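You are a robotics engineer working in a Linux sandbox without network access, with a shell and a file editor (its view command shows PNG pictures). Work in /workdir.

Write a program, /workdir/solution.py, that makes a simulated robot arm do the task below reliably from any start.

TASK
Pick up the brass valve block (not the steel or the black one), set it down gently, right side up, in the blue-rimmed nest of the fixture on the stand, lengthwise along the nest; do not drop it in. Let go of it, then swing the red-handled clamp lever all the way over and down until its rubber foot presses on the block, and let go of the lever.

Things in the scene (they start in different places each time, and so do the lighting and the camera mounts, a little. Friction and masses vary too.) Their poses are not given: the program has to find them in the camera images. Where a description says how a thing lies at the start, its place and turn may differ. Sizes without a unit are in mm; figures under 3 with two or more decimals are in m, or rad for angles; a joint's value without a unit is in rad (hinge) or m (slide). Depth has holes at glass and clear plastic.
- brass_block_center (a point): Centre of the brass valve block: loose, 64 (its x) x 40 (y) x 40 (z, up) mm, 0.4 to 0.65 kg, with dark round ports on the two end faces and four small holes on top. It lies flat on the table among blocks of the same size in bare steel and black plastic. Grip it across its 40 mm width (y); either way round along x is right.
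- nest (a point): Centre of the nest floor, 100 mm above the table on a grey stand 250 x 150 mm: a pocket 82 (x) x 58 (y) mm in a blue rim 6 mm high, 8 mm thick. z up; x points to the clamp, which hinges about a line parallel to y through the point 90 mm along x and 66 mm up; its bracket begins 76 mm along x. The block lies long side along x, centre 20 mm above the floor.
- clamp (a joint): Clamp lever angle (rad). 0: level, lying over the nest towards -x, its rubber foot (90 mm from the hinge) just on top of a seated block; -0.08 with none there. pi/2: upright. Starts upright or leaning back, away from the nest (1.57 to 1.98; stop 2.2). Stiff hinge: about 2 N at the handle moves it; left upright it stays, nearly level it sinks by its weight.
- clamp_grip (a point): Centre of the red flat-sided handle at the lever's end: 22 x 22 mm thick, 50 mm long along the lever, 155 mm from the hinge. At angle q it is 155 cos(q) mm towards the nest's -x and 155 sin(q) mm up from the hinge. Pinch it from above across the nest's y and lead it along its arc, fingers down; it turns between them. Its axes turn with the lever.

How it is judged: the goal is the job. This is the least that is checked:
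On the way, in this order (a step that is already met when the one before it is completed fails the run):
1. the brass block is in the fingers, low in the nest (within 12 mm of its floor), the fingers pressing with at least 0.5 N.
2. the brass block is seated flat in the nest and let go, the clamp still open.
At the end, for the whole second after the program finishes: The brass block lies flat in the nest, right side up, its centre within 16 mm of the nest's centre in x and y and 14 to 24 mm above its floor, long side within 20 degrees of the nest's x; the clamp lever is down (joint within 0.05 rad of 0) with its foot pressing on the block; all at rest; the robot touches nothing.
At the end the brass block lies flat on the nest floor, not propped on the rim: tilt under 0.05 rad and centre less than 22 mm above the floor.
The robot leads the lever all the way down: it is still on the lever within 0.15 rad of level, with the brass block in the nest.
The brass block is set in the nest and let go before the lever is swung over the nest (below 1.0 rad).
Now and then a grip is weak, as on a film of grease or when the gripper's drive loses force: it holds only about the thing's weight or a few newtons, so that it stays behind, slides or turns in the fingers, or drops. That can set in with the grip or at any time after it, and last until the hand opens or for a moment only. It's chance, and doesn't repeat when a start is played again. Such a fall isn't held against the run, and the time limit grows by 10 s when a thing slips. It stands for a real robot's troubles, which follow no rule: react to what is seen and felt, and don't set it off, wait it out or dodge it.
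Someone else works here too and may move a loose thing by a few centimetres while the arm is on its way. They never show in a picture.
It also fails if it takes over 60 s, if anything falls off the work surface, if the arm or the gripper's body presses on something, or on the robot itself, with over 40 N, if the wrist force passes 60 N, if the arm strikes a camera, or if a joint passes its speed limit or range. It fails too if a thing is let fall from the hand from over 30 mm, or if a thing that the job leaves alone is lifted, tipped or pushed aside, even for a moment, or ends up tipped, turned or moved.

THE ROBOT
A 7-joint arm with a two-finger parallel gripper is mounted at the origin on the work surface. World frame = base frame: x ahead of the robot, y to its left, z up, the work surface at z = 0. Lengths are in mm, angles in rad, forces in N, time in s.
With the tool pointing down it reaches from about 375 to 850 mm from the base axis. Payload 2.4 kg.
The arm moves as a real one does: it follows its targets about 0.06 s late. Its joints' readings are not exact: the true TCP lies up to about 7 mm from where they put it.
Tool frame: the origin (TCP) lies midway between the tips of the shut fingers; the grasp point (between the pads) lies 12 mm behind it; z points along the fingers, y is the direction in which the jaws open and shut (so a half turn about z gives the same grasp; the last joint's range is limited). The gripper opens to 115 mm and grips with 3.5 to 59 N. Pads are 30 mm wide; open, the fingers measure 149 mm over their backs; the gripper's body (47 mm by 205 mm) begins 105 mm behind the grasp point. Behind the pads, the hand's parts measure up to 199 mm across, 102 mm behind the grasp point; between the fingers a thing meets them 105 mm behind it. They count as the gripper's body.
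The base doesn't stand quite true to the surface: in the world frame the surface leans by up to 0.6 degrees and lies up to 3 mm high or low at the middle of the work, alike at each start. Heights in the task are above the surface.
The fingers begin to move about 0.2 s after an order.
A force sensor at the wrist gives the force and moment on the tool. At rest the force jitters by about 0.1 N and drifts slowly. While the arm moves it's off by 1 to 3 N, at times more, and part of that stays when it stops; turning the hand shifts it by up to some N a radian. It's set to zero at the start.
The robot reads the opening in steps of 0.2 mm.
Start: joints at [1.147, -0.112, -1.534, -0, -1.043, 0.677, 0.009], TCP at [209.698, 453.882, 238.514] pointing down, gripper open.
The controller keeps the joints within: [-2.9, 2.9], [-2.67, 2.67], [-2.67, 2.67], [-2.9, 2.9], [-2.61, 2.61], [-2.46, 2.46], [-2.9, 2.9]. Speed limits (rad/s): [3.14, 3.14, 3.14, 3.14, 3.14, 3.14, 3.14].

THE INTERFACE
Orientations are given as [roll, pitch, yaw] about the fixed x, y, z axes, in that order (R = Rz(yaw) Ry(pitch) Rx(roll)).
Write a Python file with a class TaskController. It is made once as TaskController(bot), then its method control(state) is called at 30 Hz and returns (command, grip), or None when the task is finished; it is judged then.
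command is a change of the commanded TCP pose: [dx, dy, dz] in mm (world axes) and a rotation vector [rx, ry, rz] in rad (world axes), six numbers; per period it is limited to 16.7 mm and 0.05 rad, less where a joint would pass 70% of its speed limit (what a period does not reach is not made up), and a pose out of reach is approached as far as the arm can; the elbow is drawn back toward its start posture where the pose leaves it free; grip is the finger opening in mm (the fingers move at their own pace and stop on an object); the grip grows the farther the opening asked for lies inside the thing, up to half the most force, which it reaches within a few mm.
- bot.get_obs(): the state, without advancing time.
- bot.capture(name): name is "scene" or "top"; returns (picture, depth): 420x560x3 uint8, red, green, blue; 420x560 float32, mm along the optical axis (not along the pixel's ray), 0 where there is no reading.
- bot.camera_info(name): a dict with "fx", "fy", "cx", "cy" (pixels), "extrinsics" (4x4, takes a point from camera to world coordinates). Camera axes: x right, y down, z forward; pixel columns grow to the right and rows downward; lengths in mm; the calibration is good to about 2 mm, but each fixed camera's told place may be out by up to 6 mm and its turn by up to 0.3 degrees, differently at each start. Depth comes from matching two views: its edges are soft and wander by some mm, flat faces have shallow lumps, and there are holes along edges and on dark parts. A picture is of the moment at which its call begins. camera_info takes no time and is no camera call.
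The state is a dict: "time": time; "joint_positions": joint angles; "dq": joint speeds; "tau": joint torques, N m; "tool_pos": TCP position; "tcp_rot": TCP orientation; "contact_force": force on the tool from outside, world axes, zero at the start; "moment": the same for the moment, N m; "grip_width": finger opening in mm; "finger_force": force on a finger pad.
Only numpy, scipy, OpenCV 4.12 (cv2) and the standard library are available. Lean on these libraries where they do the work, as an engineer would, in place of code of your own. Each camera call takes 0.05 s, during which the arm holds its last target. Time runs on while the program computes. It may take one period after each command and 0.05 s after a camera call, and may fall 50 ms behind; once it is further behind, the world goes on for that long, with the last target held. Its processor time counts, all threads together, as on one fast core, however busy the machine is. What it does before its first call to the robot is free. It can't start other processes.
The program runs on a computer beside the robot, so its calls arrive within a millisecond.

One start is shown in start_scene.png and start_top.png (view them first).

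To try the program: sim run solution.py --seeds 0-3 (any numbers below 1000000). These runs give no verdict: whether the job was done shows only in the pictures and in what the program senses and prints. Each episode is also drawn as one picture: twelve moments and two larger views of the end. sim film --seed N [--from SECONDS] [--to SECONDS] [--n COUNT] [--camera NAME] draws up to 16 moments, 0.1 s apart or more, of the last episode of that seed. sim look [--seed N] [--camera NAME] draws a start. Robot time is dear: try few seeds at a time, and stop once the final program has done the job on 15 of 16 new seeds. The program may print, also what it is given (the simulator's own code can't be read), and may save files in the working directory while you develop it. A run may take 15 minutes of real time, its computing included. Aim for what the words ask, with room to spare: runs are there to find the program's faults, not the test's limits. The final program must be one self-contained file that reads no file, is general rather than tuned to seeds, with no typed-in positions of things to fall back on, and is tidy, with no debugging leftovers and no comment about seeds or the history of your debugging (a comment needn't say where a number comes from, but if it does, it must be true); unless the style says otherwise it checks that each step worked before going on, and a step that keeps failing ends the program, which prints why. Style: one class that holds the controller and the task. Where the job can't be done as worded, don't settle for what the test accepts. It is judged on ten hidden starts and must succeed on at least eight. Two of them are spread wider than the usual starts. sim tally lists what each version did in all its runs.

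View /workdir/start_scene.png

View /workdir/start_top.png

```bash
cd /workdir; ls -la; sim --help; sim run --help; sim film --help; sim look --help; nproc; python3 -c "import cv2,scipy;print(cv2.__version__)"
```

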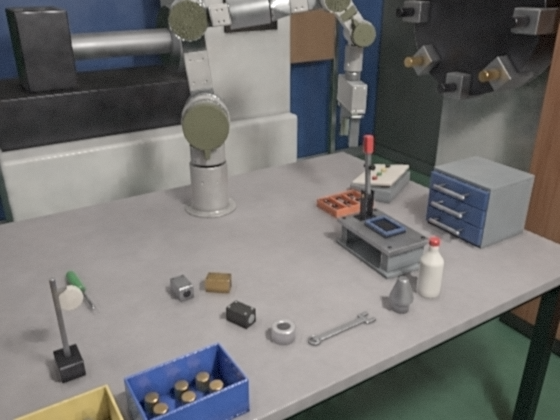

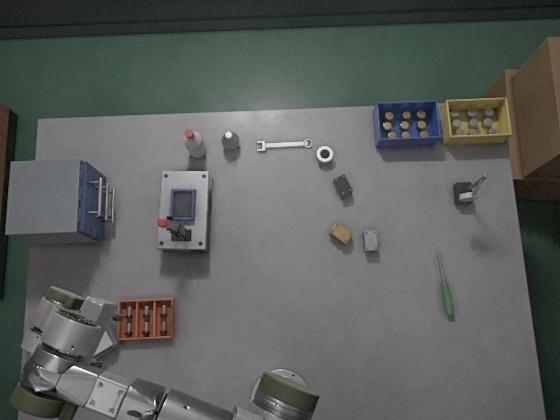

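```text
total 600
drwxr-xr-x  3 agent agent   4096 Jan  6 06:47 .
drwxr-xr-x 23 root  root    4096 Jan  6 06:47 ..
drwxr-xr-x  2 agent agent   4096 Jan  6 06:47 pics
-rw-r--r--  1 agent agent 305079 Jan  1  1970 start_scene.png
-rw-r--r--  1 agent agent 293749 Jan  1  1970 start_top.png
usage: sim [-h] {run,look,film,tally} ...

positional arguments:
  {run,look,film,tally}

options:
  -h, --help            show this help message and exit
usage: sim run [-h] [--seeds SEEDS] [--film] program

positional arguments:
  program

options:
  -h, --help     show this help message and exit
  --seeds SEEDS
  --film
usage: sim film [-h] [--seed SEED] [--from START] [--to STOP] [--n N]
                [--camera CAMERA]

options:
  -h, --help       show this help message and exit
  --seed SEED
  --from START
  --to STOP
  --n N
  --camera CAMERA
usage: sim look [-h] [--seed SEED] [--camera CAMERA]

options:
  -h, --help       show this help message and exit
  --seed SEED
  --camera CAMERA
4
4.12.0
```

```bash
cd /workdir; mkdir -p data; cat > grab.py <<'E'
import numpy as np, pickle, os, time
class TaskController:
    def __init__(s, bot):
        s.bot=bot
    def control(s, st):
        d={'st':st}
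        for n in ('scene','top'):
            d[n]=[s.bot.capture(n) for _ in range(4)]
            d[n+'_info']=s.bot.camera_info(n)
        k=len(os.listdir('data'))
        pickle.dump(d,open('data/%d_%d.pkl'%(k,os.getpid()),'wb'))
        print(k,os.getpid(),st,d['top_info'],d['scene_info'])
        return None
E
sim run grab.py --seeds 0-7; ls data pics
```

```text
seed 0: ran (1.7 s)
  peaks (forces smoothed over 0.04 s; joint_speed as a share of its limit): {'wrist_N': 1.27, 'joint_speed': 0.01}
  printed:
    0 869 {'time': 0.0, 'joint_positions': array([ 1.14680038e+00, -1.06687009e-01, -1.54422127e+00,  1.37136469e-03,
           -1.04543199e+00,  6.76749722e-01,  8.81418047e-03]), 'dq': array([-0.00369097,  0.01927632, -0.0265022 ,  0.00276402, -0.00963913,
            0.00662718,  0.00038137]), 'tau': array([-9.38839027e-02, -3.39085755e+01,  3.90642030e+01, -1.73033433e+00,
            2.73802496e+00,  8.95952829e-02,  5.35510239e-03]), 'tool_pos': array([206.66165607, 448.75816674, 230.04450068]), 'tcp_rot': array([ 3.14039303, -0.01813445, -2.00340105]), 'contact_force': array([0., 0., 0.]), 'moment': array([-0.00181094, -0.00117138, -0.00272394]), 'finger_force': 0.0, 'grip_width': 115.32000000000001} {'fx': 519.5544063674306, 'fy': 519.5544063674306, 'cx': 288.79988430502596, 'cy': 210.80175798762957, 'extrinsics': array([[ 1.93685106e-02, -9.76893562e-01,  2.12846961e-01,
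             2.00909908e+02],
           [-9.99812137e-01, -1.87664706e-02,  4.84868389e-03,
            -5.48018668e+01],
           [-7.42261836e-04, -2.12900887e-01, -9.77073519e-01,
             1.68988631e+03],
           [ 0.00000000e+00,  0.00000000e+00,  0.00000000e+00,
             1.00000000e+00]])} {'fx': 527.3584437407236, 'fy': 527.3584437407236, 'cx': 279.4182067159787, 'cy': 207.85729299054424, 'extrinsics': array([[ 5.18697549e-01,  3.51629047e-01, -7.79300883e-01,
             1.60934286e+03],
           [ 8.54911282e-01, -2.03810319e-01,  4.77061898e-01,
            -7.18864108e+02],
           [ 8.91925900e-03, -9.13683954e-01, -4.06327552e-01,
             7.74268581e+02],
           [ 0.00000000e+00,  0.00000000e+00,  0.00000000e+00,
             1.00000000e+00]])}
seed 1: ran (1.7 s)
  peaks (forces smoothed over 0.04 s; joint_speed as a share of its limit): {'wrist_N': 1.27, 'joint_speed': 0.01}
  printed:
    1 866 {'time': 0.0, 'joint_positions': array([ 1.14680866e+00, -1.06679424e-01, -1.54423281e+00,  1.36312583e-03,
           -1.04542965e+00,  6.76771615e-01,  8.79782038e-03]), 'dq': array([-0.00356478,  0.0195968 , -0.02485583,  0.00351054, -0.00953081,
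            0.00597217,  0.0006286 ]), 'tau': array([-9.31065214e-02, -3.39027910e+01,  3.90669838e+01, -1.72344858e+00,
            2.74317768e+00,  9.18169190e-02,  5.26453338e-03]), 'tool_pos': array([206.65642266, 448.74687666, 230.03510665]), 'tcp_rot': array([ 3.14040124, -0.01817304, -2.00337763]), 'contact_force': array([0., 0., 0.]), 'moment': array([ 0.00268801, -0.00615005,  0.00181956]), 'finger_force': 0.0, 'grip_width': 115.32000000000001} {'fx': 519.5544063674306, 'fy': 519.5544063674306, 'cx': 288.79988430502596, 'cy': 210.80175798762957, 'extrinsics': array([[-8.33143787e-02, -9.72344916e-01,  2.18183588e-01,
             2.00228834e+02],
           [-9.96507652e-01,  8.25191796e-02, -1.27704887e-02,
            -3.40468231e+01],
           [-5.58701097e-03, -2.18485580e-01, -9.75824183e-01,
             1.67186618e+03],
           [ 0.00000000e+00,  0.00000000e+00,  0.00000000e+00,
             1.00000000e+00]])} {'fx': 527.3584437407236, 'fy': 527.3584437407236, 'cx': 279.4182067159787, 'cy': 207.85729299054424, 'extrinsics': array([[ 5.27812631e-01,  3.55933306e-01, -7.71184354e-01,
             1.59349483e+03],
           [ 8.49228155e-01, -2.37198648e-01,  4.71750297e-01,
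            -6.98118235e+02],
           [-1.50122433e-02, -9.03907231e-01, -4.27465027e-01,
             7.74833080e+02],
           [ 0.00000000e+00,  0.00000000e+00,  0.00000000e+00,
             1.00000000e+00]])}
seed 2: ran (1.7 s)
  peaks (forces smoothed over 0.04 s; joint_speed as a share of its limit): {'wrist_N': 1.27, 'joint_speed': 0.01}
  printed:
    2 868 {'time': 0.0, 'joint_positions': array([ 1.14681980e+00, -1.06679140e-01, -1.54422749e+00,  1.37059283e-03,
           -1.04543866e+00,  6.76778255e-01,  8.80333650e-03]), 'dq': array([-0.0022901 ,  0.0199411 , -0.02527039,  0.00213491, -0.00963734,
            0.00553186,  0.00036185]), 'tau': array([-9.39882565e-02, -3.39081005e+01,  3.90583385e+01, -1.73039742e+00,
            2.73960968e+00,  8.99878657e-02, -9.01700602e-04]), 'tool_pos': array([206.64628482, 448.7465225 , 230.03702837]), 'tcp_rot': array([ 3.14039403, -0.01818372, -2.00337086]), 'contact_force': array([0., 0., 0.]), 'moment': array([ 0.00067697,  0.00353178, -0.00192354]), 'finger_force': 0.0, 'grip_width': 115.32000000000001} {'fx': 519.5544063674306, 'fy': 519.5544063674306, 'cx': 288.79988430502596, 'cy': 210.80175798762957, 'extrinsics': array([[ 1.05601659e-01, -9.70993768e-01,  2.14521310e-01,
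             1.98050440e+02],
           [-9.94396028e-01, -1.02032833e-01,  2.76738272e-02,
            -6.27106864e+01],
           [-4.98289668e-03, -2.16241541e-01, -9.76327182e-01,
             1.67299175e+03],
           [ 0.00000000e+00,  0.00000000e+00,  0.00000000e+00,
             1.00000000e+00]])} {'fx': 527.3584437407236, 'fy': 527.3584437407236, 'cx': 279.4182067159787, 'cy': 207.85729299054424, 'extrinsics': array([[ 5.24883123e-01,  3.50303669e-01, -7.75748056e-01,
             1.58185185e+03],
           [ 8.50970508e-01, -1.96022879e-01,  4.87261967e-01,
            -6.92602504e+02],
           [ 1.86252877e-02, -9.15894301e-01, -4.00987193e-01,
             7.68971297e+02],
           [ 0.00000000e+00,  0.00000000e+00,  0.00000000e+00,
             1.00000000e+00]])}
seed 3: ran (1.7 s)
  peaks (forces smoothed over 0.04 s; joint_speed as a share of its limit): {'wrist_N': 1.27, 'joint_speed': 0.01}
  printed:
    3 872 {'time': 0.0, 'joint_positions': array([ 1.14681177e+00, -1.06680630e-01, -1.54423575e+00,  1.36965221e-03,
           -1.04541851e+00,  6.76767253e-01,  8.80594648e-03]), 'dq': array([-0.00274054,  0.02011141, -0.02595783,  0.00233583, -0.01005541,
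            0.00479209,  0.00024932]), 'tau': array([-8.81155266e-02, -3.39056303e+01,  3.90613585e+01, -1.73568009e+00,
            2.73945929e+00,  9.33453087e-02,  6.47177394e-03]), 'tool_pos': array([206.65455453, 448.75410585, 230.03485025]), 'tcp_rot': array([ 3.1403948 , -0.01815935, -2.00338168]), 'contact_force': array([0., 0., 0.]), 'moment': array([-0.00178899, -0.00248702, -0.00380308]), 'finger_force': 0.0, 'grip_width': 115.32000000000001} {'fx': 519.5544063674306, 'fy': 519.5544063674306, 'cx': 288.79988430502596, 'cy': 210.80175798762957, 'extrinsics': array([[ 1.46964073e-02, -9.83155325e-01,  1.82180193e-01,
             2.27029518e+02],
           [-9.99876979e-01, -1.34514328e-02,  8.06757039e-03,
            -6.63697159e+01],
           [-5.48109017e-03, -1.82276346e-01, -9.83232064e-01,
             1.70582092e+03],
           [ 0.00000000e+00,  0.00000000e+00,  0.00000000e+00,
             1.00000000e+00]])} {'fx': 527.3584437407236, 'fy': 527.3584437407236, 'cx': 279.4182067159787, 'cy': 207.85729299054424, 'extrinsics': array([[ 5.13332988e-01,  3.43192816e-01, -7.86579897e-01,
             1.59886057e+03],
           [ 8.58189030e-01, -2.06257784e-01,  4.70073734e-01,
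            -6.92815498e+02],
           [-9.12298131e-04, -9.16338593e-01, -4.00403234e-01,
             7.69613393e+02],
           [ 0.00000000e+00,  0.00000000e+00,  0.00000000e+00,
             1.00000000e+00]])}
seed 4: ran (1.7 s)
  peaks (forces smoothed over 0.04 s; joint_speed as a share of its limit): {'wrist_N': 1.27, 'joint_speed': 0.01}
  printed:
    4 2131 {'time': 0.0, 'joint_positions': array([ 1.14681061e+00, -1.06679075e-01, -1.54422982e+00,  1.37628902e-03,
           -1.04542793e+00,  6.76766689e-01,  8.78798492e-03]), 'dq': array([-0.00307753,  0.0192505 , -0.0261837 ,  0.00296754, -0.00972445,
            0.00514429,  0.00024708]), 'tau': array([-9.19124042e-02, -3.39127819e+01,  3.90592447e+01, -1.72933662e+00,
            2.73682787e+00,  9.76029834e-02, -2.30298418e-03]), 'tool_pos': array([206.65137046, 448.7534142 , 230.0363987 ]), 'tcp_rot': array([ 3.14038793, -0.01816386, -2.00336387]), 'contact_force': array([0., 0., 0.]), 'moment': array([ 0.00706391, -0.0050736 ,  0.00758584]), 'finger_force': 0.0, 'grip_width': 115.32000000000001} {'fx': 519.5544063674306, 'fy': 519.5544063674306, 'cx': 288.79988430502596, 'cy': 210.80175798762957, 'extrinsics': array([[-2.90897092e-02, -9.76504737e-01,  2.13523505e-01,
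             2.16971750e+02],
           [-9.99518969e-01,  3.07145180e-02,  4.29534068e-03,
            -6.33260497e+01],
           [-1.07526921e-02, -2.13295843e-01, -9.76928484e-01,
             1.69548584e+03],
           [ 0.00000000e+00,  0.00000000e+00,  0.00000000e+00,
             1.00000000e+00]])} {'fx': 527.3584437407236, 'fy': 527.3584437407236, 'cx': 279.4182067159787, 'cy': 207.85729299054424, 'extrinsics': array([[ 4.95294405e-01,  3.38148191e-01, -8.00212005e-01,
             1.62234729e+03],
           [ 8.68526888e-01, -1.73067236e-01,  4.64444589e-01,
            -7.02140837e+02],
           [ 1.85606174e-02, -9.25042449e-01, -3.79410030e-01,
             7.63807505e+02],
           [ 0.00000000e+00,  0.00000000e+00,  0.00000000e+00,
             1.00000000e+00]])}
seed 5: ran (1.7 s)
  peaks (forces smoothed over 0.04 s; joint_speed as a share of its limit): {'wrist_N': 1.27, 'joint_speed': 0.01}
  printed:
    6 2134 {'time': 0.0, 'joint_positions': array([ 1.14681239e+00, -1.06687852e-01, -1.54423198e+00,  1.35702992e-03,
           -1.04542635e+00,  6.76756289e-01,  8.78547800e-03]), 'dq': array([-0.00325129,  0.01886878, -0.02552512,  0.00275057, -0.00967504,
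            0.00422878, -0.00025324]), 'tau': array([-8.94997224e-02, -3.39141868e+01,  3.90645462e+01, -1.73834265e+00,
            2.73578405e+00,  8.85513056e-02,  7.71565115e-03]), 'tool_pos': array([206.66084649, 448.75404169, 230.03995409]), 'tcp_rot': array([ 3.14040682, -0.01814509, -2.00336249]), 'contact_force': array([0., 0., 0.]), 'moment': array([-0.00059698,  0.00159793,  0.0025615 ]), 'finger_force': 0.0, 'grip_width': 115.32000000000001} {'fx': 519.5544063674306, 'fy': 519.5544063674306, 'cx': 288.79988430502596, 'cy': 210.80175798762957, 'extrinsics': array([[-2.88487505e-02, -9.77979391e-01,  2.06697993e-01,
             2.04138900e+02],
           [-9.99572046e-01,  2.92271756e-02, -1.22318165e-03,
            -5.51316815e+01],
           [-4.84495210e-03, -2.06644823e-01, -9.78404029e-01,
             1.70323514e+03],
           [ 0.00000000e+00,  0.00000000e+00,  0.00000000e+00,
             1.00000000e+00]])} {'fx': 527.3584437407236, 'fy': 527.3584437407236, 'cx': 279.4182067159787, 'cy': 207.85729299054424, 'extrinsics': array([[ 5.09954379e-01,  3.41005354e-01, -7.89722660e-01,
             1.62150851e+03],
           [ 8.60201447e-01, -2.02125182e-01,  4.68186801e-01,
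            -6.97661281e+02],
           [ 3.13692720e-05, -9.18074485e-01, -3.96407921e-01,
             7.70912279e+02],
           [ 0.00000000e+00,  0.00000000e+00,  0.00000000e+00,
             1.00000000e+00]])}
seed 6: ran (1.7 s)
  peaks (forces smoothed over 0.04 s; joint_speed as a share of its limit): {'wrist_N': 1.27, 'joint_speed': 0.01}
  printed:
    5 2137 {'time': 0.0, 'joint_positions': array([ 1.14679964e+00, -1.06689211e-01, -1.54423227e+00,  1.36610130e-03,
           -1.04544141e+00,  6.76776826e-01,  8.79979892e-03]), 'dq': array([-0.00277115,  0.01918295, -0.02606291,  0.00303137, -0.00987978,
            0.00509157,  0.0003288 ]), 'tau': array([-8.70069053e-02, -3.39030908e+01,  3.90644499e+01, -1.72929665e+00,
            2.73322805e+00,  9.29529004e-02,  1.22593946e-03]), 'tool_pos': array([206.65654169, 448.73978584, 230.03932835]), 'tcp_rot': array([ 3.14039839, -0.01817972, -2.00338816]), 'contact_force': array([0., 0., 0.]), 'moment': array([0.00310772, 0.00113093, 0.00144138]), 'finger_force': 0.0, 'grip_width': 115.32000000000001} {'fx': 519.5544063674306, 'fy': 519.5544063674306, 'cx': 288.79988430502596, 'cy': 210.80175798762957, 'extrinsics': array([[-9.09700591e-03, -9.73332580e-01,  2.29218090e-01,
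             1.95874456e+02],
           [-9.99956304e-01,  8.36130691e-03, -4.18062983e-03,
            -5.00866367e+01],
           [ 2.15258042e-03, -2.29246105e-01, -9.73366113e-01,
             1.66999393e+03],
           [ 0.00000000e+00,  0.00000000e+00,  0.00000000e+00,
             1.00000000e+00]])} {'fx': 527.3584437407236, 'fy': 527.3584437407236, 'cx': 279.4182067159787, 'cy': 207.85729299054424, 'extrinsics': array([[ 4.96991417e-01,  3.65736540e-01, -7.86915698e-01,
             1.61140964e+03],
           [ 8.67572186e-01, -1.90788084e-01,  4.59258542e-01,
            -6.90925784e+02],
           [ 1.78334918e-02, -9.10953726e-01, -4.12122890e-01,
             7.79348036e+02],
           [ 0.00000000e+00,  0.00000000e+00,  0.00000000e+00,
             1.00000000e+00]])}
seed 7: ran (1.7 s)
  peaks (forces smoothed over 0.04 s; joint_speed as a share of its limit): {'wrist_N': 1.27, 'joint_speed': 0.01}
  printed:
    7 2140 {'time': 0.0, 'joint_positions': array([ 1.14680267e+00, -1.06678793e-01, -1.54423404e+00,  1.35385135e-03,
           -1.04542786e+00,  6.76758969e-01,  8.79936385e-03]), 'dq': array([-2.78897020e-03,  1.97094559e-02, -2.50793773e-02,  2.26946386e-03,
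           -9.73742066e-03,  5.65474612e-03, -7.60694243e-05]), 'tau': array([-8.20147742e-02, -3.39121115e+01,  3.90548294e+01, -1.72394375e+00,
            2.73640256e+00,  8.33764039e-02,  5.78024762e-03]), 'tool_pos': array([206.66520431, 448.74830275, 230.03434429]), 'tcp_rot': array([ 3.14041035, -0.01816039, -2.00338658]), 'contact_force': array([0., 0., 0.]), 'moment': array([-0.00379352,  0.00254046,  0.00688227]), 'finger_force': 0.0, 'grip_width': 115.32000000000001} {'fx': 519.5544063674306, 'fy': 519.5544063674306, 'cx': 288.79988430502596, 'cy': 210.80175798762957, 'extrinsics': array([[ 8.67507088e-02, -9.69730375e-01,  2.28248360e-01,
             1.85110262e+02],
           [-9.96226297e-01, -8.50718304e-02,  1.72031876e-02,
            -5.48796649e+01],
           [ 2.73505220e-03, -2.28879407e-01, -9.73450942e-01,
             1.68028342e+03],
           [ 0.00000000e+00,  0.00000000e+00,  0.00000000e+00,
             1.00000000e+00]])} {'fx': 527.3584437407236, 'fy': 527.3584437407236, 'cx': 279.4182067159787, 'cy': 207.85729299054424, 'extrinsics': array([[ 5.40574599e-01,  3.26780038e-01, -7.75237969e-01,
             1.58444840e+03],
           [ 8.40957305e-01, -2.36036103e-01,  4.86906326e-01,
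            -7.12305044e+02],
           [-2.38728817e-02, -9.15151225e-01, -4.02403182e-01,
             7.49551067e+02],
           [ 0.00000000e+00,  0.00000000e+00,  0.00000000e+00,
             1.00000000e+00]])}
8 run
data:
0_869.pkl
1_866.pkl
2_868.pkl
3_872.pkl
4_2131.pkl
5_2137.pkl
6_2134.pkl
7_2140.pkl

pics:
```

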